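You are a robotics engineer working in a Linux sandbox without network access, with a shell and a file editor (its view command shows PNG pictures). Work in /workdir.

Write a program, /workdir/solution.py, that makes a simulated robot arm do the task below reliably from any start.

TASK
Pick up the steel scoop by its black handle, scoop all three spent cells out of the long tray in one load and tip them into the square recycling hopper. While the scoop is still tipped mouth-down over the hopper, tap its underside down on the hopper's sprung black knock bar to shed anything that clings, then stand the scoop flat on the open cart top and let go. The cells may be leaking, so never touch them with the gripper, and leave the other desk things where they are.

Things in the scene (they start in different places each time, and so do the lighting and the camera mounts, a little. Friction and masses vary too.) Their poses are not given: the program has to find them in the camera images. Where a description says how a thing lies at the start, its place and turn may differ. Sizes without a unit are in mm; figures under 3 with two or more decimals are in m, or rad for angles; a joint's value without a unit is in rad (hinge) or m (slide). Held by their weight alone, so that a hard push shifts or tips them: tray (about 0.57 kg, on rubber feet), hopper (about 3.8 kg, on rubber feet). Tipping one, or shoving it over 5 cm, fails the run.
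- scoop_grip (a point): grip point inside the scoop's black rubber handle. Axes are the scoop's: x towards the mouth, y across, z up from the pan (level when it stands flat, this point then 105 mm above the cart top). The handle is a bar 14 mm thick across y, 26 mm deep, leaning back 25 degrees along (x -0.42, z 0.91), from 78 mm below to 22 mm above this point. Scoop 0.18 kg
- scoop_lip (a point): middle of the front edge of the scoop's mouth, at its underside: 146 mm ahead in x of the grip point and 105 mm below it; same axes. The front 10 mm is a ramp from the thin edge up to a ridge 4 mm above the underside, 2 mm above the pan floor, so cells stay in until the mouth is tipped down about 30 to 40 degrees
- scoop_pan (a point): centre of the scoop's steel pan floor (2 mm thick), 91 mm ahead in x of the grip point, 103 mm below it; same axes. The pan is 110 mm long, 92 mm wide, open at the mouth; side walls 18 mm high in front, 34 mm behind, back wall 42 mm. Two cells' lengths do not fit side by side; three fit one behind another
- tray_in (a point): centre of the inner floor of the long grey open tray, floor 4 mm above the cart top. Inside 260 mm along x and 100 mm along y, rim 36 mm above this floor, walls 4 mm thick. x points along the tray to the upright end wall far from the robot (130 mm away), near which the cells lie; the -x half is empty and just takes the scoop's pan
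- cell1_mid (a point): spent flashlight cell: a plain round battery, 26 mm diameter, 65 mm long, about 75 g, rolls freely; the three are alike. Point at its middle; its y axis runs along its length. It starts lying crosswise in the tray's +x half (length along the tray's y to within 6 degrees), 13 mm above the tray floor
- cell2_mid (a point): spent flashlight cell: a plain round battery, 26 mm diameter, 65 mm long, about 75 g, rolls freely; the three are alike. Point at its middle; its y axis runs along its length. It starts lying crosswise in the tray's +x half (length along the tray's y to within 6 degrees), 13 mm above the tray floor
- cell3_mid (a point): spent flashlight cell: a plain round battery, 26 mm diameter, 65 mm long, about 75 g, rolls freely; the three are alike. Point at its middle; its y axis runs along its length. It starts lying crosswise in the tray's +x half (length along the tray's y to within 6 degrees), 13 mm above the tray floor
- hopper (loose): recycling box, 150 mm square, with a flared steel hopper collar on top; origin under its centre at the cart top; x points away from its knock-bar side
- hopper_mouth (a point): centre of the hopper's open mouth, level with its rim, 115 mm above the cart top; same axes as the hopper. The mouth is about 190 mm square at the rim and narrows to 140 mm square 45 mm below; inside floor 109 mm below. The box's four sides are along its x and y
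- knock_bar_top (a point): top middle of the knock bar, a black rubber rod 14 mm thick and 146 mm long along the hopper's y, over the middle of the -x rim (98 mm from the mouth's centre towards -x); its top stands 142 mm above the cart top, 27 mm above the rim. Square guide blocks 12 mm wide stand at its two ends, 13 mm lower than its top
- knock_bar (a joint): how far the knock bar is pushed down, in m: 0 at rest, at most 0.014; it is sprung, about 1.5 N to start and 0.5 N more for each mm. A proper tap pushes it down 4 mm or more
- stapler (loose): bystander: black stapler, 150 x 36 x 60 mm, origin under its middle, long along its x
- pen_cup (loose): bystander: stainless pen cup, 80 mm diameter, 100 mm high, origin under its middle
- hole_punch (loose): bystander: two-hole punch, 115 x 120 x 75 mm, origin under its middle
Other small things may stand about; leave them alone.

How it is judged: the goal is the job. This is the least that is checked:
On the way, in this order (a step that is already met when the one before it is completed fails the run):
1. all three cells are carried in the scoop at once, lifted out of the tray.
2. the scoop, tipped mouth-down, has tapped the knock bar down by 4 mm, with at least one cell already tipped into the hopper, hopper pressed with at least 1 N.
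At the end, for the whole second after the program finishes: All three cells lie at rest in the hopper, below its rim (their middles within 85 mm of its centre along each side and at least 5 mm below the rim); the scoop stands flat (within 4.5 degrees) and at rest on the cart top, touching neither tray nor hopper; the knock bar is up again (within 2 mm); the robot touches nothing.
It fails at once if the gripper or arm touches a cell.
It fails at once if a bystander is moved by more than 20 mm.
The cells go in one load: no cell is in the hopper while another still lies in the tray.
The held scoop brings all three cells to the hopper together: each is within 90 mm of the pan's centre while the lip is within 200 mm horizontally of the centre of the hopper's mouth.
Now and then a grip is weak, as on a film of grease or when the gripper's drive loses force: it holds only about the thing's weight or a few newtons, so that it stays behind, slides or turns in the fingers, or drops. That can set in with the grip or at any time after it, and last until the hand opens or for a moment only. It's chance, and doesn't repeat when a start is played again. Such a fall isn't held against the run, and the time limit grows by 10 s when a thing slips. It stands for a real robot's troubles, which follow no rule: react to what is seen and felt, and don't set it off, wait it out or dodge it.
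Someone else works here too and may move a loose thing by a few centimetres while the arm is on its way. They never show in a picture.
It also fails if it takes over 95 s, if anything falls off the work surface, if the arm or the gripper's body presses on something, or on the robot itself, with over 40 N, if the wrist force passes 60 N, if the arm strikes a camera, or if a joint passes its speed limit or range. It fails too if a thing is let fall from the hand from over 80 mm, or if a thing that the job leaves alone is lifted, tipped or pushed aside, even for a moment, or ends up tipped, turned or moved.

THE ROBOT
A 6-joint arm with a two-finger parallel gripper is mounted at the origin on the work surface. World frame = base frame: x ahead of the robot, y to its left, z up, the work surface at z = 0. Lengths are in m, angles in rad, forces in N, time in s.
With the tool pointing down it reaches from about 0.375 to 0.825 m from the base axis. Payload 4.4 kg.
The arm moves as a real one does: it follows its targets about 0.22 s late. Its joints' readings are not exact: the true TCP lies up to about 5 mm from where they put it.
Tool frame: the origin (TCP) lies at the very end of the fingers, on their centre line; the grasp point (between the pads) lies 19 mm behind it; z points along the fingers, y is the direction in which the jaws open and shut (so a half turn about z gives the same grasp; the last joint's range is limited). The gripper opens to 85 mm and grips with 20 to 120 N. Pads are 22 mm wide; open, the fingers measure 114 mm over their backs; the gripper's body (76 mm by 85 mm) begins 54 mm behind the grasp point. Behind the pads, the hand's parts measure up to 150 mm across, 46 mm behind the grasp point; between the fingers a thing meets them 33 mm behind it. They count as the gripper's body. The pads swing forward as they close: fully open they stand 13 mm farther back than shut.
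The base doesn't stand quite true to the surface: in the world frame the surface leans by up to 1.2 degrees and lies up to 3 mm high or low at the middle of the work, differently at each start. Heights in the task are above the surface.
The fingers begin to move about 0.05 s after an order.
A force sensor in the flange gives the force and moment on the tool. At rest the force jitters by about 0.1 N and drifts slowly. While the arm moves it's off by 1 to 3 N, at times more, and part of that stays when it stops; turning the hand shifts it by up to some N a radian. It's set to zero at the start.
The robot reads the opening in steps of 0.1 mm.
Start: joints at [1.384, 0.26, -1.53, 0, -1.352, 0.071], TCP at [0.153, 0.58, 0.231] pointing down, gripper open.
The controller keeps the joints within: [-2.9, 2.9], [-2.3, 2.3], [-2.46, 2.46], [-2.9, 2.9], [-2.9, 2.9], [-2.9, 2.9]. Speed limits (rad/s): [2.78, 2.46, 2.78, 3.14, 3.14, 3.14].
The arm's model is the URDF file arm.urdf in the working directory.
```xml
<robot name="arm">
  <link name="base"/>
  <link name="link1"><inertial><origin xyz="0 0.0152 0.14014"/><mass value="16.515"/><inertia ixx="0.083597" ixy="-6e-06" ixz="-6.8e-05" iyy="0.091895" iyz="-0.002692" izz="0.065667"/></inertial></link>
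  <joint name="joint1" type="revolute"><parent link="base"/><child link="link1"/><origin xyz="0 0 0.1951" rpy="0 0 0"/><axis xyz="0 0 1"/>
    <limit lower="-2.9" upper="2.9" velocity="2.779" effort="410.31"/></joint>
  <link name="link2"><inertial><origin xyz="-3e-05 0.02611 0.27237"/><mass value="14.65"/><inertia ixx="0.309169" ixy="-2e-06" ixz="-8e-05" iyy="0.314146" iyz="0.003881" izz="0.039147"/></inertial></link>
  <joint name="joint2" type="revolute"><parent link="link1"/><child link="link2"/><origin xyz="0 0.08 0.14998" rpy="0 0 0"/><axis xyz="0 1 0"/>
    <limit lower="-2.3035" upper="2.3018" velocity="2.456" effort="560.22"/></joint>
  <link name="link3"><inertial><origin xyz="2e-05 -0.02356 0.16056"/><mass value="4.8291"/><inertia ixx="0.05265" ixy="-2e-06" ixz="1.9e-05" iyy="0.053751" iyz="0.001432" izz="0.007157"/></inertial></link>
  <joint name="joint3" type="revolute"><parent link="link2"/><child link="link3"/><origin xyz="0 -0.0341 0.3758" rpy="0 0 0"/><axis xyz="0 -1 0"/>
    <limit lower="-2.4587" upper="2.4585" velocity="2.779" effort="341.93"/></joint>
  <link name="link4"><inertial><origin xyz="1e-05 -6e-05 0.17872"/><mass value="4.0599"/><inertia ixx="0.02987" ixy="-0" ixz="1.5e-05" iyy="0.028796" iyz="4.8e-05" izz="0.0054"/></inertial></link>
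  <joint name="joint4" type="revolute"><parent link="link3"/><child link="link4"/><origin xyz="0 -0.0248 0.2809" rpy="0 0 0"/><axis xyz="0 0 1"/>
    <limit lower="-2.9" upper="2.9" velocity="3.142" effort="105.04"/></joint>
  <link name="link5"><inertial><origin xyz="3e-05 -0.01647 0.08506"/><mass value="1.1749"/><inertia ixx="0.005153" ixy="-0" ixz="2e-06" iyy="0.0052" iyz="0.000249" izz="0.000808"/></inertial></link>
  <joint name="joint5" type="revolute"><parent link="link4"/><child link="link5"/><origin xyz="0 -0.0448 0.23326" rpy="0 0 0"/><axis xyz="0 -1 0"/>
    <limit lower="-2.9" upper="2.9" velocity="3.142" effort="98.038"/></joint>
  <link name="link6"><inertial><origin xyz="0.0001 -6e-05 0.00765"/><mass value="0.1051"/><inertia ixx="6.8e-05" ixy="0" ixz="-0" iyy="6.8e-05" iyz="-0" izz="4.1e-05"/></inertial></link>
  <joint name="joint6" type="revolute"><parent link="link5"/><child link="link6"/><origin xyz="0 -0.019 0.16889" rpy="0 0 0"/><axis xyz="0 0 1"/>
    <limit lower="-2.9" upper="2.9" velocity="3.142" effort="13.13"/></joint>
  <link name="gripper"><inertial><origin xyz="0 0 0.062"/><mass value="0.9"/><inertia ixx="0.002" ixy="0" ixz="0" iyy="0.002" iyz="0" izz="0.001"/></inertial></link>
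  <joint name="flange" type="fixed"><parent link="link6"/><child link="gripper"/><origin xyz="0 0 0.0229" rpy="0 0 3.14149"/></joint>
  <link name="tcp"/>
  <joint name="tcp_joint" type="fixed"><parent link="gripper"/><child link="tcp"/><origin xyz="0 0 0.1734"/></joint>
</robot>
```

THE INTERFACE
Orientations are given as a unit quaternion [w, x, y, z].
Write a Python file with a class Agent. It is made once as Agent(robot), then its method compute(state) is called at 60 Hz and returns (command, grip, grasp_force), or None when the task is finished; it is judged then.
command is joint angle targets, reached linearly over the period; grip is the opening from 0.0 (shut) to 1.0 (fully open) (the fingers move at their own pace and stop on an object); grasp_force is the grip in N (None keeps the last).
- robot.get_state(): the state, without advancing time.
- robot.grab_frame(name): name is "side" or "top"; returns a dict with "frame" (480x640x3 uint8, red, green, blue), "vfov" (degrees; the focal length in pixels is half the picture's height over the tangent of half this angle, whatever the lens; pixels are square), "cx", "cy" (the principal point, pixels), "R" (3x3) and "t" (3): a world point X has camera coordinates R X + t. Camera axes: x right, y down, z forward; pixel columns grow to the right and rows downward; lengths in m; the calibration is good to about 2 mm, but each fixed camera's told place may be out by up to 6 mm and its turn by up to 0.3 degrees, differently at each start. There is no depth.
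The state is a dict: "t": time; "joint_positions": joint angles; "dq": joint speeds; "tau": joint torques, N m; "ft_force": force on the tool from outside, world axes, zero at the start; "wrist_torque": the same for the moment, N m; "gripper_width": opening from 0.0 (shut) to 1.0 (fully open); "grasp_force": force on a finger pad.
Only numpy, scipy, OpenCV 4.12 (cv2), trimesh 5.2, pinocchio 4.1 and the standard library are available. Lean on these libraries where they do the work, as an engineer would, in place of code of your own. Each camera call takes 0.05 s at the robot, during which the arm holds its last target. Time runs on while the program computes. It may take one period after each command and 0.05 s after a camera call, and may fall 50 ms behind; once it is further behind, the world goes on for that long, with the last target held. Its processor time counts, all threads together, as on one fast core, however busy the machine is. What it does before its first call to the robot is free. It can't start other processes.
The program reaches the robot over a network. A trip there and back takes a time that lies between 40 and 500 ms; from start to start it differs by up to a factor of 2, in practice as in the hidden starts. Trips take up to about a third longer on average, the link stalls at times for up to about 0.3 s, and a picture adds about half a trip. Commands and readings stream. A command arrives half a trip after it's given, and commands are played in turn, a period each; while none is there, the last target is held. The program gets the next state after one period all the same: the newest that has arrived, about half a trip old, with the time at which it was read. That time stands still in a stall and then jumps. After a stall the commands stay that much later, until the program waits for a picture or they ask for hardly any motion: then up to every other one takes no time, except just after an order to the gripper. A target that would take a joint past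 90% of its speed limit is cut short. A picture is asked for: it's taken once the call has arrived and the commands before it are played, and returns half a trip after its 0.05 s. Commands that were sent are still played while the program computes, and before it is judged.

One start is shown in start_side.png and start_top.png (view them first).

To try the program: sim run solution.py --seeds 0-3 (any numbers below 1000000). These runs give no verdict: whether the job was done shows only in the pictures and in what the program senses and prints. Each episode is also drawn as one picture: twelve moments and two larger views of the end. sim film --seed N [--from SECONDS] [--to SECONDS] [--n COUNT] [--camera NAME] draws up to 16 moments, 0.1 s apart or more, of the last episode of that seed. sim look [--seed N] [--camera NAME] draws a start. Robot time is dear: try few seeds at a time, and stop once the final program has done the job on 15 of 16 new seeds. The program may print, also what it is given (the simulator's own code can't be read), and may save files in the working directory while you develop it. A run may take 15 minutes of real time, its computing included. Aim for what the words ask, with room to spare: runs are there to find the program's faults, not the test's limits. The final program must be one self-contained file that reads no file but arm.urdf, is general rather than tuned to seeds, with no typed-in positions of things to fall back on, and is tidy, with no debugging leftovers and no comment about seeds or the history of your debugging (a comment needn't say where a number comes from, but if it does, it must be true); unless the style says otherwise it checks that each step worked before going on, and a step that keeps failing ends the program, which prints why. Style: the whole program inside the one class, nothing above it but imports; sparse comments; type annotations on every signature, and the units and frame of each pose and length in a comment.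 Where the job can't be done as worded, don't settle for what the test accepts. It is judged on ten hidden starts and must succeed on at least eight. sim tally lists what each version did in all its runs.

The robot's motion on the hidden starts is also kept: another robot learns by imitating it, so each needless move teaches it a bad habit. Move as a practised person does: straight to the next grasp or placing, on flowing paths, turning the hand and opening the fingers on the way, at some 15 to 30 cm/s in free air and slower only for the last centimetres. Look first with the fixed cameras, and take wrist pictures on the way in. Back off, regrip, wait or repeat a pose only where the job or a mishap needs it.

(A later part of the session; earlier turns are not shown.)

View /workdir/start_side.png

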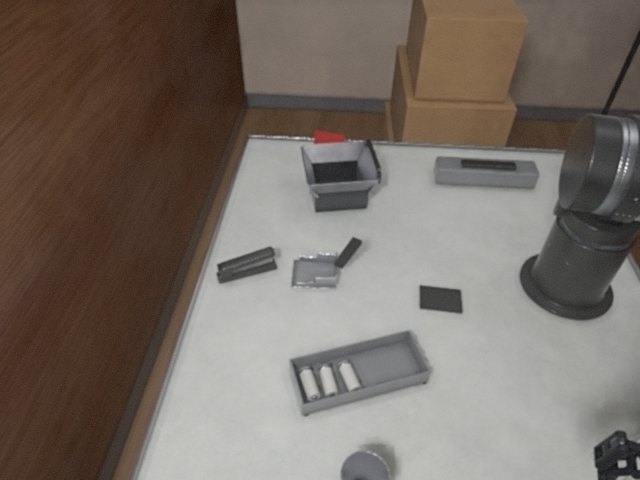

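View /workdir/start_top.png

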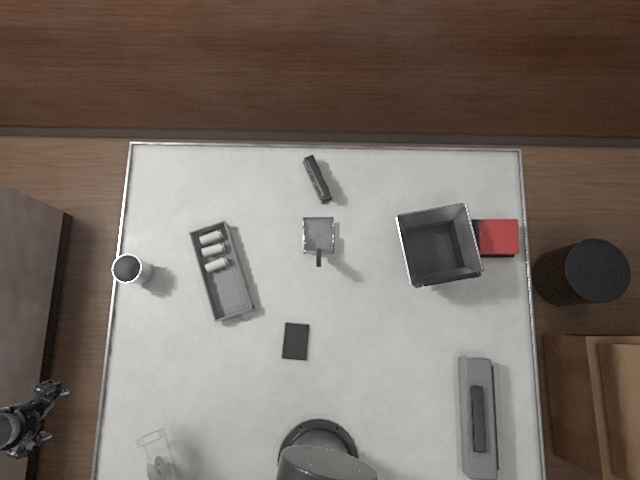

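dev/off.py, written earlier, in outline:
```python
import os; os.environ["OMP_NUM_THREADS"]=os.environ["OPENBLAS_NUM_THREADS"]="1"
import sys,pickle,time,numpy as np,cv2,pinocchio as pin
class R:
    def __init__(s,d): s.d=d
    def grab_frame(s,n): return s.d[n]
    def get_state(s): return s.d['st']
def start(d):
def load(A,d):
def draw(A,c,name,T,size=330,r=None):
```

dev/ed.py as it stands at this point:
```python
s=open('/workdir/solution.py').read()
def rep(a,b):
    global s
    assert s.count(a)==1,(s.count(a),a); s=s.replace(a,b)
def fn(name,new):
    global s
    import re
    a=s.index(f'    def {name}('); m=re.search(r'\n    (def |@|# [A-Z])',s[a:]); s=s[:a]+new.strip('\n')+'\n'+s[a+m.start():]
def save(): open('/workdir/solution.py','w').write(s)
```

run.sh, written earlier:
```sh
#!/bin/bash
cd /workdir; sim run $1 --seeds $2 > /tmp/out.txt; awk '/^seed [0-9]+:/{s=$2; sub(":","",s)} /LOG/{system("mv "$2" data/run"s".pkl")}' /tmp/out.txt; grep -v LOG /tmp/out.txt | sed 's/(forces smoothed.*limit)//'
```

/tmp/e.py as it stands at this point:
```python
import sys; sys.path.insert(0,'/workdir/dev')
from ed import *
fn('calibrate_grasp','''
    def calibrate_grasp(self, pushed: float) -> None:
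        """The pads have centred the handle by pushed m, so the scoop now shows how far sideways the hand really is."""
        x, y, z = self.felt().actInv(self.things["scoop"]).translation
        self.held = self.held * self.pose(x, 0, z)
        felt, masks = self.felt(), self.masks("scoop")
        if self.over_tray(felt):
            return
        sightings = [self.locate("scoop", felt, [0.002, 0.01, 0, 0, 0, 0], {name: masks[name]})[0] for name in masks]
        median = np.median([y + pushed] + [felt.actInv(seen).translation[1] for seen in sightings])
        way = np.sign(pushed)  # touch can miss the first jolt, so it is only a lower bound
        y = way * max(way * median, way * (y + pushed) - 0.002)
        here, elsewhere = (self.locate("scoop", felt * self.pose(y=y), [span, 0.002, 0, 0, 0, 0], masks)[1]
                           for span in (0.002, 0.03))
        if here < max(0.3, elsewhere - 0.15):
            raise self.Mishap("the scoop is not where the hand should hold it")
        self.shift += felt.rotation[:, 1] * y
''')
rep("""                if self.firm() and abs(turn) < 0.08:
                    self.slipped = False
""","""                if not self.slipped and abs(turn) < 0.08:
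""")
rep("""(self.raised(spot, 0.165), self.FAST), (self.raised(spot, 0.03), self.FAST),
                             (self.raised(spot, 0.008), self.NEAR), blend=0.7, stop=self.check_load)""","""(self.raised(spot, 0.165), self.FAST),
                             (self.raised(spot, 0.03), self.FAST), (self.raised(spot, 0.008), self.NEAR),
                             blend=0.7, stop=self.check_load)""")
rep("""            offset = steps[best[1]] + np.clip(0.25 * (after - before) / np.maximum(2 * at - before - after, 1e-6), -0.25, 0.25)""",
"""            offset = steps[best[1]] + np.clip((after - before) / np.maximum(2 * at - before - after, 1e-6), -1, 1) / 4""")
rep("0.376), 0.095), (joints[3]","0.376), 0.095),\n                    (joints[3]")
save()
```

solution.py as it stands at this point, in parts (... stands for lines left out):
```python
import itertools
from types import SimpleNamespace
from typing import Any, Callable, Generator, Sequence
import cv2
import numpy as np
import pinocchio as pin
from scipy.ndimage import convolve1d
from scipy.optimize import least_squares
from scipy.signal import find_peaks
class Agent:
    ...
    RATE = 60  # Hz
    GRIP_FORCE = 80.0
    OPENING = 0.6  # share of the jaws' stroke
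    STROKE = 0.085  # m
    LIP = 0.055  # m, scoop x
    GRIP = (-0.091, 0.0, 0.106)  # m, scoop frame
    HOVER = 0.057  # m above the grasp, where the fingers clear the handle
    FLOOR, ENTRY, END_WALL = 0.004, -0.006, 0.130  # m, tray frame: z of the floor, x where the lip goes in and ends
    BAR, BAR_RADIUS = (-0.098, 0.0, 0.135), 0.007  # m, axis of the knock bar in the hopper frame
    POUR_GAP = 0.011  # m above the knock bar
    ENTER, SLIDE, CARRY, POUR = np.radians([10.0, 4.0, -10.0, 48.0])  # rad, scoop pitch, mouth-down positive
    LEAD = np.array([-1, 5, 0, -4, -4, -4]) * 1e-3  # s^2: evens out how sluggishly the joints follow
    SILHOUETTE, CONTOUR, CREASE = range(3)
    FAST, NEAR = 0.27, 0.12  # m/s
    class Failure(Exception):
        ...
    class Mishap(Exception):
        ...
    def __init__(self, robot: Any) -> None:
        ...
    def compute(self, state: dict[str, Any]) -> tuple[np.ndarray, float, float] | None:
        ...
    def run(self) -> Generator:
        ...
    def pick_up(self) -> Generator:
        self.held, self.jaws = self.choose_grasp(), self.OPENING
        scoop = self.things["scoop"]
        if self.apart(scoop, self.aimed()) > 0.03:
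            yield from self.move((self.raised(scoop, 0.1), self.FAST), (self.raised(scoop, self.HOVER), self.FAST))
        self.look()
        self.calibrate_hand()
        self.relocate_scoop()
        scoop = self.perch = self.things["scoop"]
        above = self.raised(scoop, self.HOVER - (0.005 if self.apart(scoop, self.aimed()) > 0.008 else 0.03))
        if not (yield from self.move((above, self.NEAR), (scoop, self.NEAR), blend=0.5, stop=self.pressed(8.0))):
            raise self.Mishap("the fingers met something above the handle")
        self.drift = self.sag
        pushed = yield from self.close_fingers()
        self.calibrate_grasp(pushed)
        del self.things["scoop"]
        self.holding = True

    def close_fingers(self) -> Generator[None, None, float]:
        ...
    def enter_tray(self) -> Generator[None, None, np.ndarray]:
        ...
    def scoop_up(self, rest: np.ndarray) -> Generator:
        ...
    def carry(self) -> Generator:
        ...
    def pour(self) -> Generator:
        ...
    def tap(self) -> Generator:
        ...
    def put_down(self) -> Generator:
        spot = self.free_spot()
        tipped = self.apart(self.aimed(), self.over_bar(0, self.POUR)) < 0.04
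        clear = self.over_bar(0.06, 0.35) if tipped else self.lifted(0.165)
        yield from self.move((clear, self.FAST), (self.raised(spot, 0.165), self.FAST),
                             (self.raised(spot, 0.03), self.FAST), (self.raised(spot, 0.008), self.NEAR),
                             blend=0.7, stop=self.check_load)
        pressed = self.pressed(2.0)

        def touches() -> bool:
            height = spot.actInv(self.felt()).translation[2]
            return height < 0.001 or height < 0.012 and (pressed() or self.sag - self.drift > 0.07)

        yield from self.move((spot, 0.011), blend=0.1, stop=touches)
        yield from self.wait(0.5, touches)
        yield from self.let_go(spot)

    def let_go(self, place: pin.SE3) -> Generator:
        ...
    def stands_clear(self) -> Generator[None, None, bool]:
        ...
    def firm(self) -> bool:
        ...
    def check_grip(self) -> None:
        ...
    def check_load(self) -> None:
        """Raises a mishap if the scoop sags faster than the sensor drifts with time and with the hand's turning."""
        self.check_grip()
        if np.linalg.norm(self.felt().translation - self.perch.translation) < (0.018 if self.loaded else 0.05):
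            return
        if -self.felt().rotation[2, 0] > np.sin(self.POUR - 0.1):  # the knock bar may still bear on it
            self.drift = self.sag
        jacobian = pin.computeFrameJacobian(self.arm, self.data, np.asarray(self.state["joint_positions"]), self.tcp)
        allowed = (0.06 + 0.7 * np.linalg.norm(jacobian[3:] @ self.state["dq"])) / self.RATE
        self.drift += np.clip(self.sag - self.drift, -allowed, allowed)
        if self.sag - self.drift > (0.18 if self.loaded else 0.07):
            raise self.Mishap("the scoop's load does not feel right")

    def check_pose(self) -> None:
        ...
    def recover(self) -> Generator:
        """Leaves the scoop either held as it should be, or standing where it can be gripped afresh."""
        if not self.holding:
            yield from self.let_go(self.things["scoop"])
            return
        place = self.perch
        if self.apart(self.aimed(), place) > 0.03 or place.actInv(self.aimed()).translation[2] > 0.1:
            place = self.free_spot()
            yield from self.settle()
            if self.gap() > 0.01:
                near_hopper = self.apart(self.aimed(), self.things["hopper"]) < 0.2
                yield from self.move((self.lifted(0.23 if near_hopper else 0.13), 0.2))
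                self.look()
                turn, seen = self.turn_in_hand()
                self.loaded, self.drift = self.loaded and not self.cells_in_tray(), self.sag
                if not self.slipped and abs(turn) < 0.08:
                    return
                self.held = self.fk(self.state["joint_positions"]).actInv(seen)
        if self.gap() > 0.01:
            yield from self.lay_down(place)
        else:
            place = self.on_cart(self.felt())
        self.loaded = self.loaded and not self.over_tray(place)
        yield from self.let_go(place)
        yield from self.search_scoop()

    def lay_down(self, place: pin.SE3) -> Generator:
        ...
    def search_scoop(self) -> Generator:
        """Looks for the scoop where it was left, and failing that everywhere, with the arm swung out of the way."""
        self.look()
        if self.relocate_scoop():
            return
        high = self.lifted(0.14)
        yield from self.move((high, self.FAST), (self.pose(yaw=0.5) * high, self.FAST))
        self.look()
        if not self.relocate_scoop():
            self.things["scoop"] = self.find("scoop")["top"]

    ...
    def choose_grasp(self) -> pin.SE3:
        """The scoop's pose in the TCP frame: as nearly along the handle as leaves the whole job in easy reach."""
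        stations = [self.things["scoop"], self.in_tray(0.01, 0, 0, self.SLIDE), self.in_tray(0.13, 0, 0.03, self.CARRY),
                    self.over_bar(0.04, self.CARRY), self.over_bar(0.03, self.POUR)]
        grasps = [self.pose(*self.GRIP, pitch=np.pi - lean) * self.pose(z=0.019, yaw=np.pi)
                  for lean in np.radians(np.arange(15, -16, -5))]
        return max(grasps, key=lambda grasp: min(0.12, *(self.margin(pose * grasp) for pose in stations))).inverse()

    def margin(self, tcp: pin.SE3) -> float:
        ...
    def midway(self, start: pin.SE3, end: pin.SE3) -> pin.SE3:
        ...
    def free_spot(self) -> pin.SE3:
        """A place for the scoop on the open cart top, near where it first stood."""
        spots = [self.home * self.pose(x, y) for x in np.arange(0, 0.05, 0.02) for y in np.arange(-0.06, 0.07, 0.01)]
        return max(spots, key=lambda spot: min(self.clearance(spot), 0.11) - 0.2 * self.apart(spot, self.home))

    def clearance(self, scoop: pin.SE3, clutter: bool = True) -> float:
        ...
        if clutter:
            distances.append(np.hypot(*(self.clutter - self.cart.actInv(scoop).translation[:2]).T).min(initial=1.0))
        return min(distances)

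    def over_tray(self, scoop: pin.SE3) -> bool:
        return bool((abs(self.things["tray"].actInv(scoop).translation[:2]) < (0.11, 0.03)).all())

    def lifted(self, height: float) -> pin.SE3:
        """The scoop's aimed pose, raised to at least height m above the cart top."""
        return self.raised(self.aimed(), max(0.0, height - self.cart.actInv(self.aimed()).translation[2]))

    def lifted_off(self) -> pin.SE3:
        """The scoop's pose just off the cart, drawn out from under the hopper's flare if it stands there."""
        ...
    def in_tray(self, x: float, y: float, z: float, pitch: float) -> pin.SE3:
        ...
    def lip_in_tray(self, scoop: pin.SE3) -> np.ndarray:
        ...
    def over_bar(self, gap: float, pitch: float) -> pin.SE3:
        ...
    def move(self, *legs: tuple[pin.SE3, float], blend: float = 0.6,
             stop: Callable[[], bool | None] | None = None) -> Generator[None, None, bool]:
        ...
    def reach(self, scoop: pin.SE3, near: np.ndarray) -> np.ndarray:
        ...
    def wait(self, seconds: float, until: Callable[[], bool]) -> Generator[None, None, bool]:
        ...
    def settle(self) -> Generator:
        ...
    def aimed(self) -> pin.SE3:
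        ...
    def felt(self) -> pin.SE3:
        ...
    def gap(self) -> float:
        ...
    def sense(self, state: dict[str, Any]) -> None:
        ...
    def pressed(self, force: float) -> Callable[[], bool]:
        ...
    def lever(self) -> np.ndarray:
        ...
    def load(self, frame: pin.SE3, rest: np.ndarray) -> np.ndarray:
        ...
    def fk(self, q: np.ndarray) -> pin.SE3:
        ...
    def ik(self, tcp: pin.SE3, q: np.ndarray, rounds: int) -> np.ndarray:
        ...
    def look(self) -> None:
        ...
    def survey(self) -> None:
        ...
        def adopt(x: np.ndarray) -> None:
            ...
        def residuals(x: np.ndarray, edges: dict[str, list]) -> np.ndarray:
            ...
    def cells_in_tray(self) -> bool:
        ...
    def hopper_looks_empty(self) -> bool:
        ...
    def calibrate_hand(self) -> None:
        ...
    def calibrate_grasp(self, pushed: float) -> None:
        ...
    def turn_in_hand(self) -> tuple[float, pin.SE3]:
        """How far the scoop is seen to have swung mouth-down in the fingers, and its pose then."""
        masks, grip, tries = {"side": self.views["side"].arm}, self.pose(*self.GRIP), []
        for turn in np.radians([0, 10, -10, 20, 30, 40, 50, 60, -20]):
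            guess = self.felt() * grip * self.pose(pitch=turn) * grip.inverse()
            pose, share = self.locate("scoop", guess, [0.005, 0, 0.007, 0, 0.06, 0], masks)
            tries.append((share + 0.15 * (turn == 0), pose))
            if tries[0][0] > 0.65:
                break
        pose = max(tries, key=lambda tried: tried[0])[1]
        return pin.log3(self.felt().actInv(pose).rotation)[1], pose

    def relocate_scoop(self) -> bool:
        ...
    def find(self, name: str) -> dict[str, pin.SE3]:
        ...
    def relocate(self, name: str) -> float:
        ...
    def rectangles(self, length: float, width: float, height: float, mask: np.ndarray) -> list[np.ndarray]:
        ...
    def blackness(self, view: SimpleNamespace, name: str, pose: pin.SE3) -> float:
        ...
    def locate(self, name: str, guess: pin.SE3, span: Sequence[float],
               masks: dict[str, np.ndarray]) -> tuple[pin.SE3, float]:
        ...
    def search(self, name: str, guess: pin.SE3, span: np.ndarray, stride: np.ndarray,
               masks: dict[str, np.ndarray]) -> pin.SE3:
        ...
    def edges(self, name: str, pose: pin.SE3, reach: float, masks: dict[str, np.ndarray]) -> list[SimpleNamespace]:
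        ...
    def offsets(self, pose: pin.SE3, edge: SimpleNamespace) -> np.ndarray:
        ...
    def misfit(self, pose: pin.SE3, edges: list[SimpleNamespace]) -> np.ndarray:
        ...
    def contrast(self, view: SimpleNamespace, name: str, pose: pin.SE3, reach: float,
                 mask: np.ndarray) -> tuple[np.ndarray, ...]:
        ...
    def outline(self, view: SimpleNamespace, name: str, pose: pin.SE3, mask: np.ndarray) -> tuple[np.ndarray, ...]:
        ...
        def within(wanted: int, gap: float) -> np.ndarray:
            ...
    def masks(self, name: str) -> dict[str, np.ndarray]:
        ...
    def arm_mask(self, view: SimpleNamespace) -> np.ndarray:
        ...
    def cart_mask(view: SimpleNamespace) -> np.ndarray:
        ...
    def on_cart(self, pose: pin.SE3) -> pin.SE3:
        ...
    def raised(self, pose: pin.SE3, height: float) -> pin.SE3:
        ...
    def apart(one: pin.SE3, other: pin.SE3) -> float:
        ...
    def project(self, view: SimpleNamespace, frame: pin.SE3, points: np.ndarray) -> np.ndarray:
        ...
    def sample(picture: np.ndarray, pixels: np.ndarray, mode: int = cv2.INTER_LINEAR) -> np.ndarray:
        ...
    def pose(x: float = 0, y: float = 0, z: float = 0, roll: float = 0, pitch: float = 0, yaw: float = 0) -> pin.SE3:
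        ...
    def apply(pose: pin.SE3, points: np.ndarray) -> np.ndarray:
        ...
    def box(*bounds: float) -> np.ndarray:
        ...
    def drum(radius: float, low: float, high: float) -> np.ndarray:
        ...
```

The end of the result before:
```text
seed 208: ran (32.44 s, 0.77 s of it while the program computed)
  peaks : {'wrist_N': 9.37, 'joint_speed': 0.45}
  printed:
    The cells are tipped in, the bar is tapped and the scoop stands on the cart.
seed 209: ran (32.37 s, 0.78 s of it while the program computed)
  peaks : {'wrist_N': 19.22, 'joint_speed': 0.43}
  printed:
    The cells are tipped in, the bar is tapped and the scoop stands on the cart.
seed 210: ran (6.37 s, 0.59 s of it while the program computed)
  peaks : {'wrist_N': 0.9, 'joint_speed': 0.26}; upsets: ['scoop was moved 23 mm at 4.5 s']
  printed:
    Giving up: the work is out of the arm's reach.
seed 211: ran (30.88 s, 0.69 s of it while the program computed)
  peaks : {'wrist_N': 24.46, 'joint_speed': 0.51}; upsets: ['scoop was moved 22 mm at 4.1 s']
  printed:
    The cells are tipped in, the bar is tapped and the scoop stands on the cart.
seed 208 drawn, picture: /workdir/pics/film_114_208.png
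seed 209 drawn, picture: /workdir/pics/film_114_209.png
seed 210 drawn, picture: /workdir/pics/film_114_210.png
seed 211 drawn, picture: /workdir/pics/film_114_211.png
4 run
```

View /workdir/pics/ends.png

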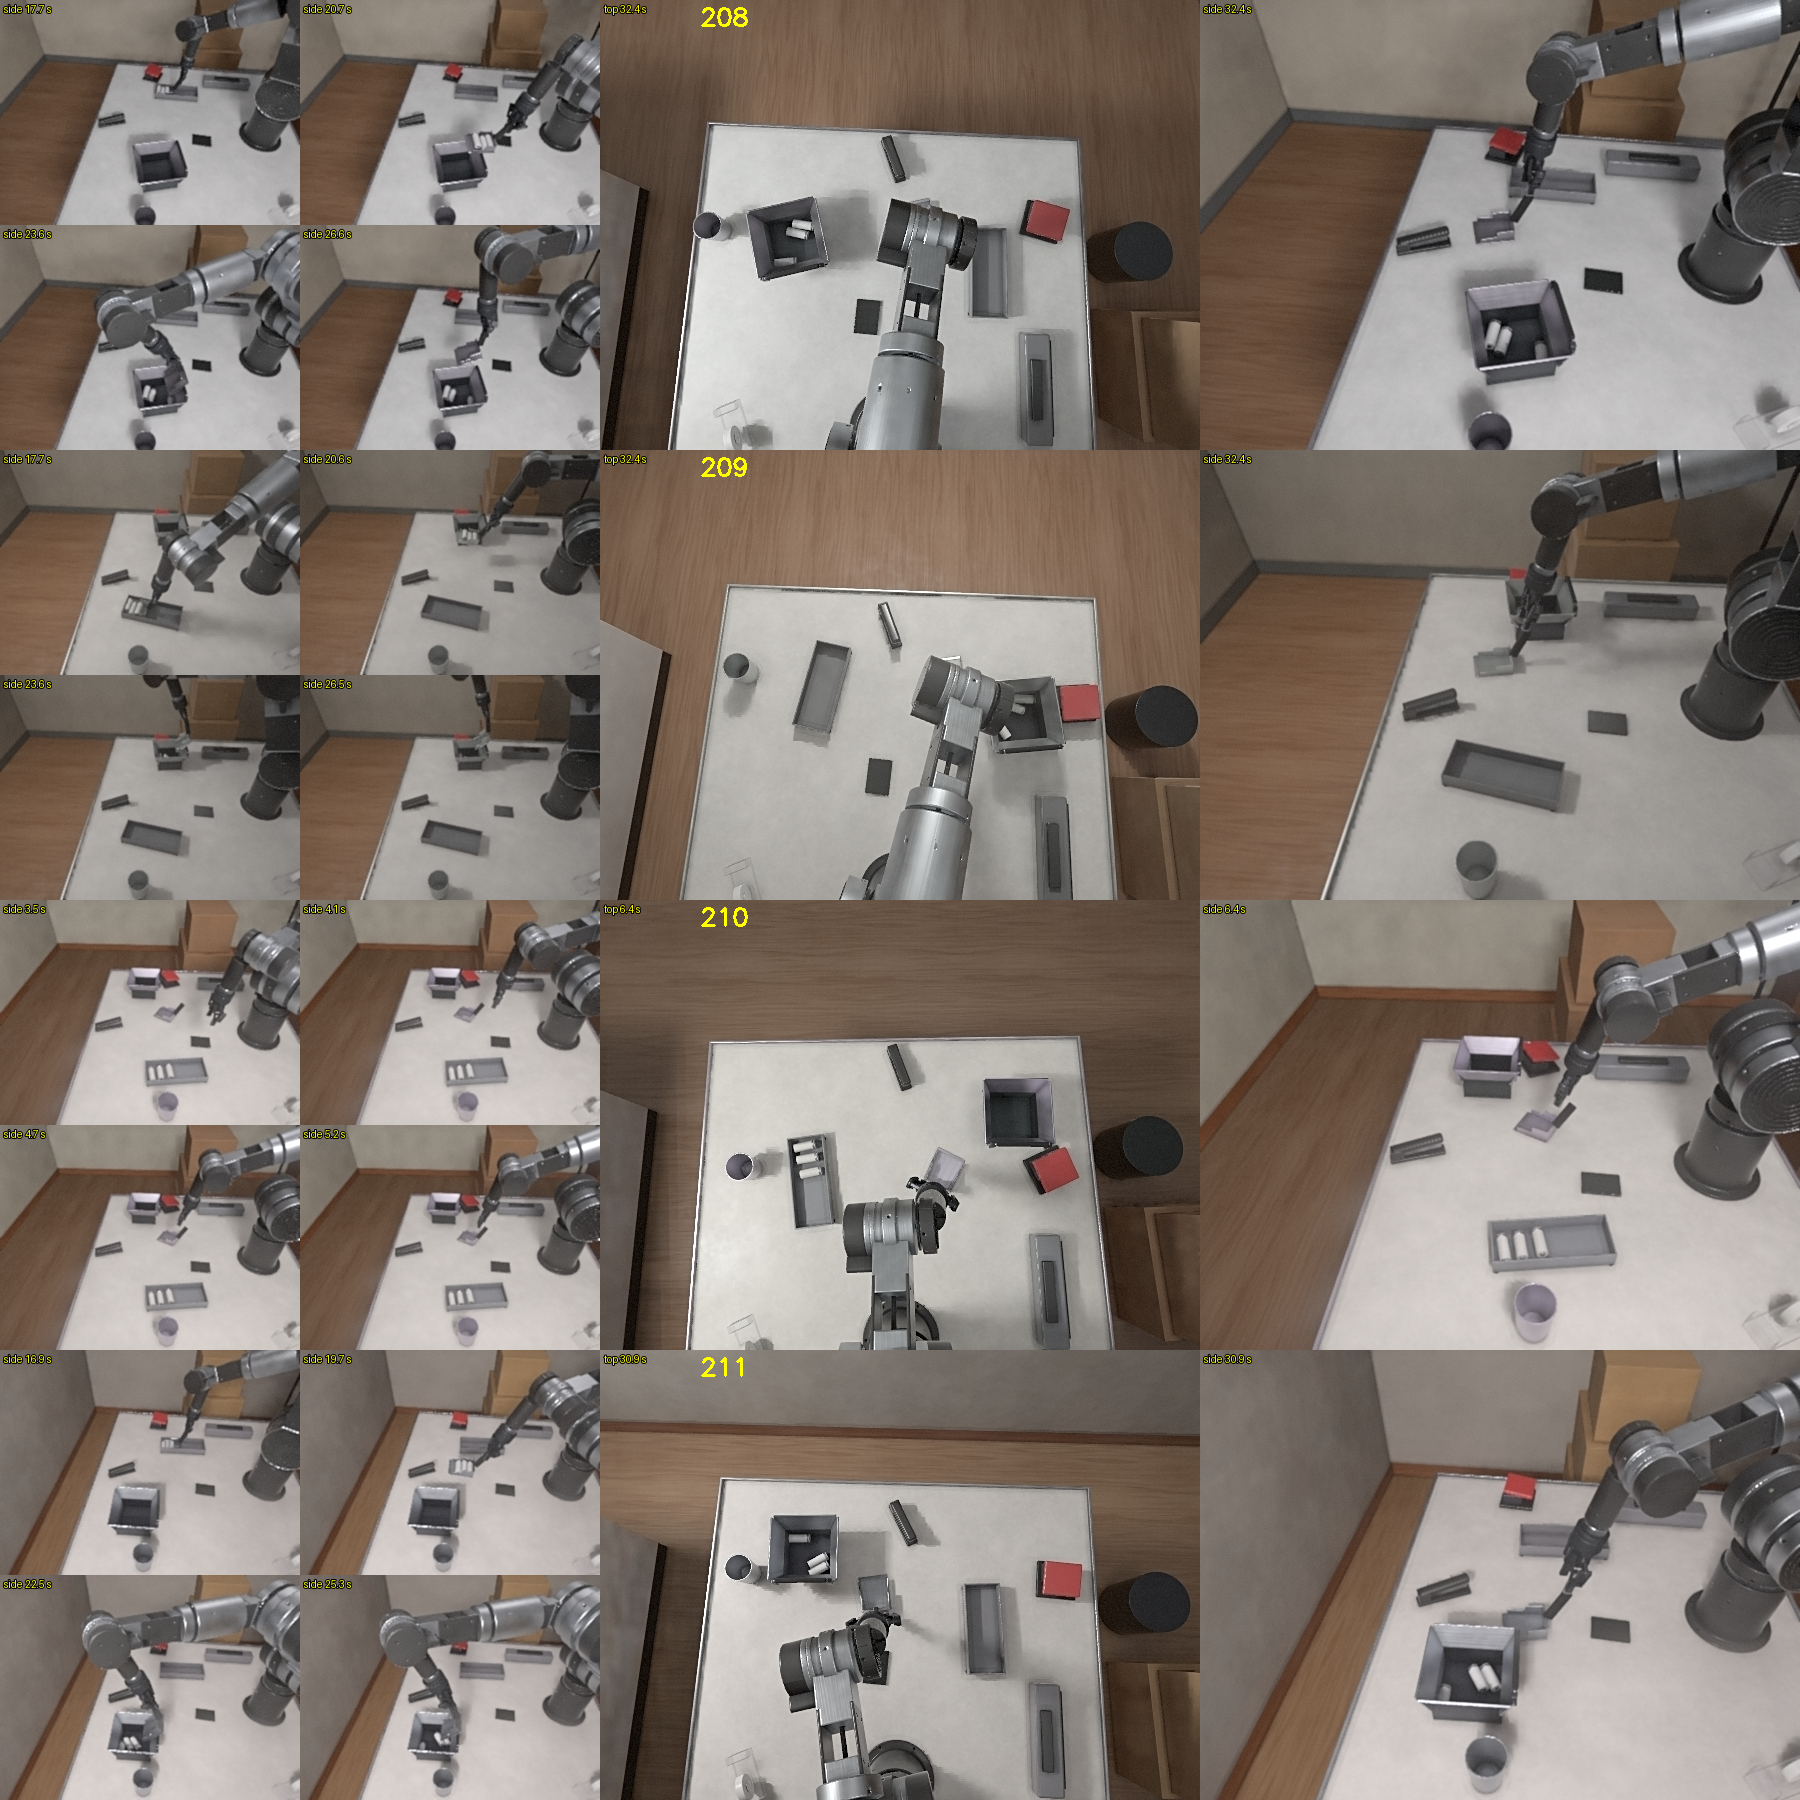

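```bash
cd /workdir; dev/run.sh dev/w.py 210; cat > dev/mg.py <<'EOF'
from off import *
def tab(A):
    st=[A.things["scoop"], A.in_tray(0.01, 0, 0, A.SLIDE), A.in_tray(0.13, 0, 0.03, A.CARRY),A.over_bar(0.04, A.CARRY), A.over_bar(0.03, A.POUR)]
    return np.array([[A.margin(p*A.pose(*A.GRIP, pitch=np.pi - l) * A.pose(z=0.019, yaw=np.pi)) for p in st] for l in np.radians(np.arange(15,-16,-5))])
L,pics,N=pickle.load(open('data/run210.pkl','rb')); A=start(pics[0]); print([vec(T) for T in A.things.values()]); print(tab(A))
load(A,pics[1]); A.calibrate_hand(); A.relocate_scoop(); print(vec(A.things['scoop']),A.shift); print(tab(A)[:,0])
for i in range(48):
    t=tab(start(pickle.load(open(f'data/s{i}.pkl','rb')))); k=np.minimum(t.min(1),.12).argmax()
    if t[k].min()<.12: print(i,15-5*k,t[k])
EOF
python3 dev/mg.py
```

```text
seed 210: ran (6.37 s, 0.59 s of it while the program computed)
  peaks : {'wrist_N': 0.9, 'joint_speed': 0.26}; upsets: ['scoop was moved 23 mm at 4.5 s']
  printed:
    Giving up: the work is out of the arm's reach.
       {}
seed 210 drawn, picture: /workdir/pics/film_115_210.png
1 run
[array([ 629.9, -349.3,    0.3,   -0.4,    0.2,   -1.3]), array([445.3, 260.9,  -3.2,  -0.4,   0.3,   7.2]), array([ 494.3, -131.7,   -0.7,   -0.4,    0. ,  -27.7])]
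[[  0.042   0.084   0.057   0.497   0.072]
 [  0.127   0.161   0.142   0.481   0.01 ]
 [  0.211   0.236   0.226   0.464  -1.159]
 [  0.293   0.311   0.309   0.446  -3.612]
 [  0.375   0.385   0.392   0.428  -5.671]
 [  0.455   0.457   0.474   0.409  -7.84 ]
 [  0.497   0.499   0.491   0.389 -10.116]]
[ 475.  -144.    -0.5   -0.4    0.   -28.2] [ 0.002 -0.001  0.   ]
[-0.005  0.081  0.164  0.246  0.327  0.406  0.485]
5 10 [0.135 0.437 0.416 0.339 0.068]
14 10 [0.459 0.12  0.119 0.475 0.12 ]
15 15 [0.356 0.1   0.131 0.392 0.06 ]
21 5 [0.495 0.125 0.151 0.494 0.072]
28 15 [0.215 0.221 0.246 0.3   0.066]
41 15 [0.254 0.107 0.141 0.39  0.04 ]
42 10 [0.442 0.107 0.138 0.361 0.101]
```

```bash
cd /workdir/dev && cat > /tmp/e.py <<'EOF'
import sys; sys.path.insert(0,'/workdir/dev')
from ed import *
rep("""        self.relocate_scoop()
        scoop = self.perch = self.things["scoop"]
""","""        self.relocate_scoop()
        if self.apart(scoop, self.things["scoop"]) > 0.004:
            self.held = self.choose_grasp()
        scoop = self.perch = self.things["scoop"]
""")
rep("np.arange(15, -16, -5))]","[15, 14, 13, 12, 11, 10, 8, 6, 4, 2, 0, -5, -10, -15])]")
rep("""        return max(spots, key=lambda spot: min(self.clearance(spot), 0.11) - 0.2 * self.apart(spot, self.home))
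""","""        spots.sort(key=lambda spot: 0.2 * self.apart(spot, self.home) - min(self.clearance(spot), 0.11))
        return next((spot for spot in spots if self.margin(spot * self.held.inverse()) > 0.03), spots[0])
""")
rep("""                near_hopper = self.apart(self.aimed(), self.things["hopper"]) < 0.2
                yield from self.move((self.lifted(0.23 if near_hopper else 0.13), 0.2))
""","""                high = self.lifted(0.23 if self.apart(self.aimed(), self.things["hopper"]) < 0.2 else 0.13)
                yield from self.move((self.swung(high, -0.35 * self.tipped(high)), 0.2))
""")
rep("if -self.felt().rotation[2, 0] > np.sin(self.POUR - 0.1):  #","if self.tipped(self.felt()):  #")
rep("""        tipped = self.apart(self.aimed(), self.over_bar(0, self.POUR)) < 0.04
        clear = self.over_bar(0.06, 0.35) if tipped else""","""        clear = self.over_bar(0.06, 0.35) if self.tipped(self.aimed()) else""")
rep("""        masks, grip, tries = {"side": self.views["side"].arm}, self.pose(*self.GRIP), []
""","""        masks, tries = {"side": self.views["side"].arm}, []
""")
rep("""            guess = self.felt() * grip * self.pose(pitch=turn) * grip.inverse()
            pose, share = self.locate("scoop", guess, ""","""            pose, share = self.locate("scoop", self.swung(self.felt(), turn), """)
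rep('''    def lifted(self''','''    def tipped(self, scoop: pin.SE3) -> bool:
        return bool(-scoop.rotation[2, 0] > np.sin(self.POUR - 0.1))

    def swung(self, scoop: pin.SE3, pitch: float) -> pin.SE3:
        """The scoop's pose turned mouth-down about its grip point by pitch rad."""
        return scoop * self.pose(*self.GRIP, pitch=pitch) * self.pose(*self.GRIP).inverse()

    def lifted(self''')
save()
EOF
python3 /tmp/e.py; cd ..; cat > dev/mc.py <<'EOF'
from off import *
rng=np.random.default_rng(0)
D=[pickle.load(open(f'data/s{i}.pkl','rb')) for i in range(48)]+[pickle.load(open('data/run210.pkl','rb'))[1][0]]
AS=[start(d) for d in D]; homes=[A.home for A in AS]; lim=np.array([2.78,2.46,2.78,3.14,3.14,3.14]); n=bad=0; V=[]
for i,A in enumerate(AS):
  for k in range(8):
    h=homes[i] if k<3 else A.on_cart(homes[rng.integers(49)])
    if A.clearance(h,False)<.07: continue
    a=rng.uniform(0,6.3) if k else np.pi; S=h*A.pose(.034*np.cos(a),.034*np.sin(a)); A.home=A.things['scoop']=h; A.target=np.array([1.384,.26,-1.53,0,-1.352,.071]); Q=[A.target]; st=0; n+=1
    def go(*l,**kw):
        global st; st+=1
        for _ in A.move(*l,**kw): Q.append(A.target)
    try:
        t=time.process_time(); A.held=A.choose_grasp(); t=time.process_time()-t; go((A.raised(h,.1),.27),(A.raised(h,A.HOVER),.27)); A.things['scoop']=S; A.held=A.choose_grasp(); go((A.raised(S,.052),.12),(S,.12),blend=.5)
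        go((A.lifted_off(),.2),(A.in_tray(A.ENTRY,0,.1,A.ENTER),.27),(A.in_tray(A.ENTRY,0,.056,A.ENTER),.2)); go((A.in_tray(A.ENTRY,0,.028,A.ENTER),.1),(A.in_tray(.004,0,.012,A.SLIDE),.1),(A.in_tray(.02,0,0,A.SLIDE),.1),(A.in_tray(.13,0,0,A.SLIDE),.1))
        go((A.in_tray(.13,0,.032,A.CARRY),.05),(A.in_tray(.118,0,.18,A.CARRY),.24),(A.over_bar(.04,A.CARRY),.27)); go((A.over_bar(.036,.05),.12),(A.over_bar(.011,A.POUR),.12),blend=.8)
        q=A.target; Q0=list(Q); go((A.swung(A.lifted(.23),-.35),.2)); A.target=q; Q[:]=Q0
        go((A.over_bar(-.015,A.POUR),.05)); go((A.pose(*A.things['hopper'].rotation@[.008,0,.018])*A.aimed(),.12),blend=.3); sp=A.free_spot()
        go((A.over_bar(.06,.35),.27),(A.raised(sp,.165),.27),(A.raised(sp,.03),.27),(sp,.12),blend=.7)
        V.append((abs(np.diff(Q,axis=0))*60/lim).max())
    except A.Failure: bad+=1; print(i,k,'stage',st,vec(S),vec(A.things['hopper']))
print(bad,n,np.percentile(V,[50,90,99,100]),t)
EOF
python3 dev/mc.py
```

```text
0 343 [0.443 0.525 0.592 0.66 ] 0.02039809600000808
```

```bash
cd /workdir; sim run solution.py --seeds 210 | sed 's/(forces smoothed.*limit)//'; sed -n 100,165p solution.py; sed -n 236,405p solution.py; grep -n "print(" solution.py; awk 'length>124{print FNR}' solution.py
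```

```text
seed 210: ran (32.25 s, 0.84 s of it while the program computed)
  peaks : {'wrist_N': 7.63, 'joint_speed': 0.51}; upsets: ['scoop was moved 23 mm at 4.5 s']
  printed:
    The cells are tipped in, the bar is tapped and the scoop stands on the cart.
seed 210 drawn, picture: /workdir/pics/film_116_210.png
1 run

    def run(self) -> Generator:
        self.target = np.array(self.state["joint_positions"])
        self.survey()
        for _ in range(6):
            try:
                if not self.holding:
                    yield from self.pick_up()
                if not self.poured and not self.loaded:
                    rest = yield from self.enter_tray()
                    yield from self.scoop_up(rest)
                if not self.tapped:
                    yield from self.carry()
                    yield from self.pour()
                    yield from self.tap()
                yield from self.put_down()
            except self.Mishap as mishap:
                print(f"{self.state['t']:.1f} s: {mishap}; recovering.")
                yield from self.recover()
            if self.tapped and not self.holding and (yield from self.stands_clear()):
                if self.hopper_looks_empty():
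                    raise self.Failure("no cells are to be seen in the hopper")
                print("The cells are tipped in, the bar is tapped and the scoop stands on the cart.")
                return
        raise self.Failure("too many mishaps")

    def pick_up(self) -> Generator:
        self.held, self.jaws = self.choose_grasp(), self.OPENING
        scoop = self.things["scoop"]
        if self.apart(scoop, self.aimed()) > 0.03:
            yield from self.move((self.raised(scoop, 0.1), self.FAST), (self.raised(scoop, self.HOVER), self.FAST))
        self.look()
        self.calibrate_hand()
        self.relocate_scoop()
        if self.apart(scoop, self.things["scoop"]) > 0.004:
            self.held = self.choose_grasp()
        scoop = self.perch = self.things["scoop"]
        above = self.raised(scoop, self.HOVER - (0.005 if self.apart(scoop, self.aimed()) > 0.008 else 0.03))
        if not (yield from self.move((above, self.NEAR), (scoop, self.NEAR), blend=0.5, stop=self.pressed(8.0))):
            raise self.Mishap("the fingers met something above the handle")
        self.drift = self.sag
        pushed = yield from self.close_fingers()
        self.calibrate_grasp(pushed)
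        del self.things["scoop"]
        self.holding = True

    def close_fingers(self) -> Generator[None, None, float]:
        """Grips the handle; gives how far in m along the scoop's y axis the first pad to touch has pushed it."""
        pushed, usual, ahead = 0.0, self.wrench[3:], self.felt().rotation[:, 0]
        for _ in range(6):
            for opening in itertools.chain(np.linspace(0.42, 0.14, 26), [0.0], (0.0 for _ in self.wait(0.6, self.firm))):
                jolt = self.state["wrist_torque"] - usual
                if not pushed and self.gap() < 0.034 and abs(jolt @ ahead) > 0.055:
                    pushed = np.sign(jolt @ ahead) * (0.012 - self.gap()) / 2
                self.jaws, usual = opening, usual + 0.15 * jolt
                yield
            self.look()
            if self.firm():
                return pushed
            if not 0.01 < self.gap() < 0.017:
                raise self.Mishap("the fingers missed the handle")
            print(f"{self.state['t']:.1f} s: the grip is weak; gripping again.")
            self.jaws = self.OPENING
            yield from self.wait(0.8, lambda: self.gap() > 0.035)
        raise self.Failure("the gripper does not hold the handle firmly")

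            raise self.Mishap("a cell stayed in the tray")

    def pour(self) -> Generator:
        self.loaded, self.poured = False, True
        yield from self.move((self.over_bar(0.036, 0.05), self.NEAR), (self.over_bar(self.POUR_GAP, self.POUR), self.NEAR),
                             blend=0.8)
        yield from self.settle()

    def tap(self) -> Generator:
        """Presses the bar about two thirds of the way down, going slower the more the arm lags."""
        for force in (3.3, 4.3):
            gap, speed = self.POUR_GAP, 0.0
            resists, deep = self.pressed(force), self.pressed(4.8)
            while not resists() and gap > -0.035:
                self.check_grip()
                lag = (self.felt().translation - self.aimed().translation)[2]
                speed += 0.2 * (np.interp(lag, [0.006, 0.013], [0.028, 0.004]) - speed)
                gap -= speed / self.RATE
                self.target = self.reach(self.over_bar(gap, self.POUR), self.target)
                yield
            away = self.pose(*self.things["hopper"].rotation @ [0.008, 0, 0.018]) * self.aimed()
            for _ in itertools.chain(self.move((away, self.NEAR), blend=0.3), self.wait(0.8, lambda: self.tapped)):
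                self.tapped = self.tapped or deep()
                yield
            if self.tapped:
                return
            yield from self.move((self.over_bar(self.POUR_GAP, self.POUR), self.NEAR))
        raise self.Mishap("the knock bar was not felt")

    def put_down(self) -> Generator:
        spot = self.free_spot()
        clear = self.over_bar(0.06, 0.35) if self.tipped(self.aimed()) else self.lifted(0.165)
        yield from self.move((clear, self.FAST), (self.raised(spot, 0.165), self.FAST),
                             (self.raised(spot, 0.03), self.FAST), (self.raised(spot, 0.008), self.NEAR),
                             blend=0.7, stop=self.check_load)
        pressed = self.pressed(2.0)

        def touches() -> bool:
            height = spot.actInv(self.felt()).translation[2]
            return height < 0.001 or height < 0.012 and (pressed() or self.sag - self.drift > 0.07)

        yield from self.move((spot, 0.011), blend=0.1, stop=touches)
        yield from self.wait(0.5, touches)
        yield from self.let_go(spot)

    def let_go(self, place: pin.SE3) -> Generator:
        self.holding, self.jaws, self.things["scoop"] = False, self.OPENING, place
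        yield from self.wait(1.0, lambda: self.state["gripper_width"] > 0.25)
        yield from self.move((self.raised(self.aimed(), self.HOVER + 0.01), 0.2), blend=0.5)

    def stands_clear(self) -> Generator[None, None, bool]:
        yield from self.search_scoop()
        return self.clearance(self.things["scoop"], clutter=False) > 0.075

    # Mishaps

    def firm(self) -> bool:
        return self.state["grasp_force"] > 0.75 * self.GRIP_FORCE and 0.01 < self.gap() < 0.017

    def check_grip(self) -> None:
        if self.slipped:
            raise self.Mishap("the grip on the handle gave way")

    def check_load(self) -> None:
        """Raises a mishap if the scoop sags faster than the sensor drifts with time and with the hand's turning."""
        self.check_grip()
        if np.linalg.norm(self.felt().translation - self.perch.translation) < (0.018 if self.loaded else 0.05):
            return
        if self.tipped(self.felt()):  # the knock bar may still bear on it
            self.drift = self.sag
        jacobian = pin.computeFrameJacobian(self.arm, self.data, np.asarray(self.state["joint_positions"]), self.tcp)
        allowed = (0.06 + 0.7 * np.linalg.norm(jacobian[3:] @ self.state["dq"])) / self.RATE
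        self.drift += np.clip(self.sag - self.drift, -allowed, allowed)
        if self.sag - self.drift > (0.18 if self.loaded else 0.07):
            raise self.Mishap("the scoop's load does not feel right")

    def check_pose(self) -> None:
        turn, _ = self.turn_in_hand()
        if abs(turn) > 0.12:
            raise self.Mishap("the scoop has turned in the fingers")

    def recover(self) -> Generator:
        """Leaves the scoop either held as it should be, or standing where it can be gripped afresh."""
        if not self.holding:
            yield from self.let_go(self.things["scoop"])
            return
        place = self.perch
        if self.apart(self.aimed(), place) > 0.03 or place.actInv(self.aimed()).translation[2] > 0.1:
            place = self.free_spot()
            yield from self.settle()
            if self.gap() > 0.01:
                high = self.lifted(0.23 if self.apart(self.aimed(), self.things["hopper"]) < 0.2 else 0.13)
                yield from self.move((self.swung(high, -0.35 * self.tipped(high)), 0.2))
                self.look()
                turn, seen = self.turn_in_hand()
                self.loaded, self.drift = self.loaded and not self.cells_in_tray(), self.sag
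                if not self.slipped and abs(turn) < 0.08:
                    return
                self.held = self.fk(self.state["joint_positions"]).actInv(seen)
        if self.gap() > 0.01:
            yield from self.lay_down(place)
        else:
            place = self.on_cart(self.felt())
        self.loaded = self.loaded and not self.over_tray(place)
        yield from self.let_go(place)
        yield from self.search_scoop()

    def lay_down(self, place: pin.SE3) -> Generator:
        """Lowers a scoop that may hang askew, as level as the arm can hold it, until it touches."""
        leaning = (place * self.pose(self.LIP, pitch=pitch) * self.pose(-self.LIP) for pitch in np.arange(0.08, 1, 0.08))
        goal = next((pose for pose in leaning if self.margin(pose * self.held.inverse()) > 0.03), place)
        height = goal.actInv(self.aimed()).translation[2]
        if self.apart(self.aimed(), goal) > 0.03:
            yield from self.move((self.raised(goal, height), 0.2), (self.raised(goal, min(height, 0.085)), 0.2))
            yield from self.settle()
        yield from self.move((self.raised(goal, min(height, 0.016)), 0.03), (self.raised(goal, -0.002), 0.012),
                             blend=0.3, stop=self.pressed(5.0))

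    def search_scoop(self) -> Generator:
        """Looks for the scoop where it was left, and failing that everywhere, with the arm swung out of the way."""
        self.look()
        if self.relocate_scoop():
            return
        high = self.lifted(0.14)
        yield from self.move((high, self.FAST), (self.pose(yaw=0.5) * high, self.FAST))
        self.look()
        if not self.relocate_scoop():
            self.things["scoop"] = self.find("scoop")["top"]

    # Planning

    def choose_grasp(self) -> pin.SE3:
        """The scoop's pose in the TCP frame: as nearly along the handle as leaves the whole job in easy reach."""
        stations = [self.things["scoop"], self.in_tray(0.01, 0, 0, self.SLIDE), self.in_tray(0.13, 0, 0.03, self.CARRY),
                    self.over_bar(0.04, self.CARRY), self.over_bar(0.03, self.POUR)]
        grasps = [self.pose(*self.GRIP, pitch=np.pi - lean) * self.pose(z=0.019, yaw=np.pi)
                  for lean in np.radians([15, 14, 13, 12, 11, 10, 8, 6, 4, 2, 0, -5, -10, -15])]
        return max(grasps, key=lambda grasp: min(0.12, *(self.margin(pose * grasp) for pose in stations))).inverse()

    def margin(self, tcp: pin.SE3) -> float:
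        """How far in rad a TCP pose keeps the joints from their limits and the elbow from stretching out."""
        q = self.ik(tcp, np.array([0.0, 0.3, -1.7, 0.0, -1.1, 0.0]), 15)
        miss = np.linalg.norm(pin.log6(self.fk(q).actInv(tcp)).vector)
        return min((self.arm.upperPositionLimit - abs(q)).min(), -0.3 * q[2] - 0.08) - 100 * miss

    def midway(self, start: pin.SE3, end: pin.SE3) -> pin.SE3:
        """The scoop's pose halfway, moved out from the base if the arm can't fold that far."""
        middle = pin.SE3(pin.SE3.Interpolate(start, end, 0.5).rotation, (start.translation + end.translation) / 2)
        options = (pin.SE3(middle.rotation, middle.translation * [scale, scale, 1]) for scale in np.arange(1, 1.5, 0.03))
        return next((pose for pose in options if self.margin(pose * self.held.inverse()) > 0.12), middle)

    def free_spot(self) -> pin.SE3:
        """A place for the scoop on the open cart top, near where it first stood."""
        spots = [self.home * self.pose(x, y) for x in np.arange(0, 0.05, 0.02) for y in np.arange(-0.06, 0.07, 0.01)]
        spots.sort(key=lambda spot: 0.2 * self.apart(spot, self.home) - min(self.clearance(spot), 0.11))
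        return next((spot for spot in spots if self.margin(spot * self.held.inverse()) > 0.03), spots[0])

    def clearance(self, scoop: pin.SE3, clutter: bool = True) -> float:
        """Distance in m along the cart top from the pan's centre to the tray, the hopper or the clutter."""
        distances = [np.linalg.norm(np.maximum(abs(self.things[name].actInv(scoop).translation[:2]) - half, 0))
                     for name, half in (("tray", (0.136, 0.056)), ("hopper", (0.09, 0.09)))]
        if clutter:
            distances.append(np.hypot(*(self.clutter - self.cart.actInv(scoop).translation[:2]).T).min(initial=1.0))
        return min(distances)

    def over_tray(self, scoop: pin.SE3) -> bool:
        return bool((abs(self.things["tray"].actInv(scoop).translation[:2]) < (0.11, 0.03)).all())

    def tipped(self, scoop: pin.SE3) -> bool:
        return bool(-scoop.rotation[2, 0] > np.sin(self.POUR - 0.1))
95:            print(f"Giving up: {reason}.")
117:                print(f"{self.state['t']:.1f} s: {mishap}; recovering.")
122:                print("The cells are tipped in, the bar is tapped and the scoop stands on the cart.")
161:            print(f"{self.state['t']:.1f} s: the grip is weak; gripping again.")
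191:            print(f"{self.state['t']:.1f} s: the scoop touched the tray's rim; shifting.")
```

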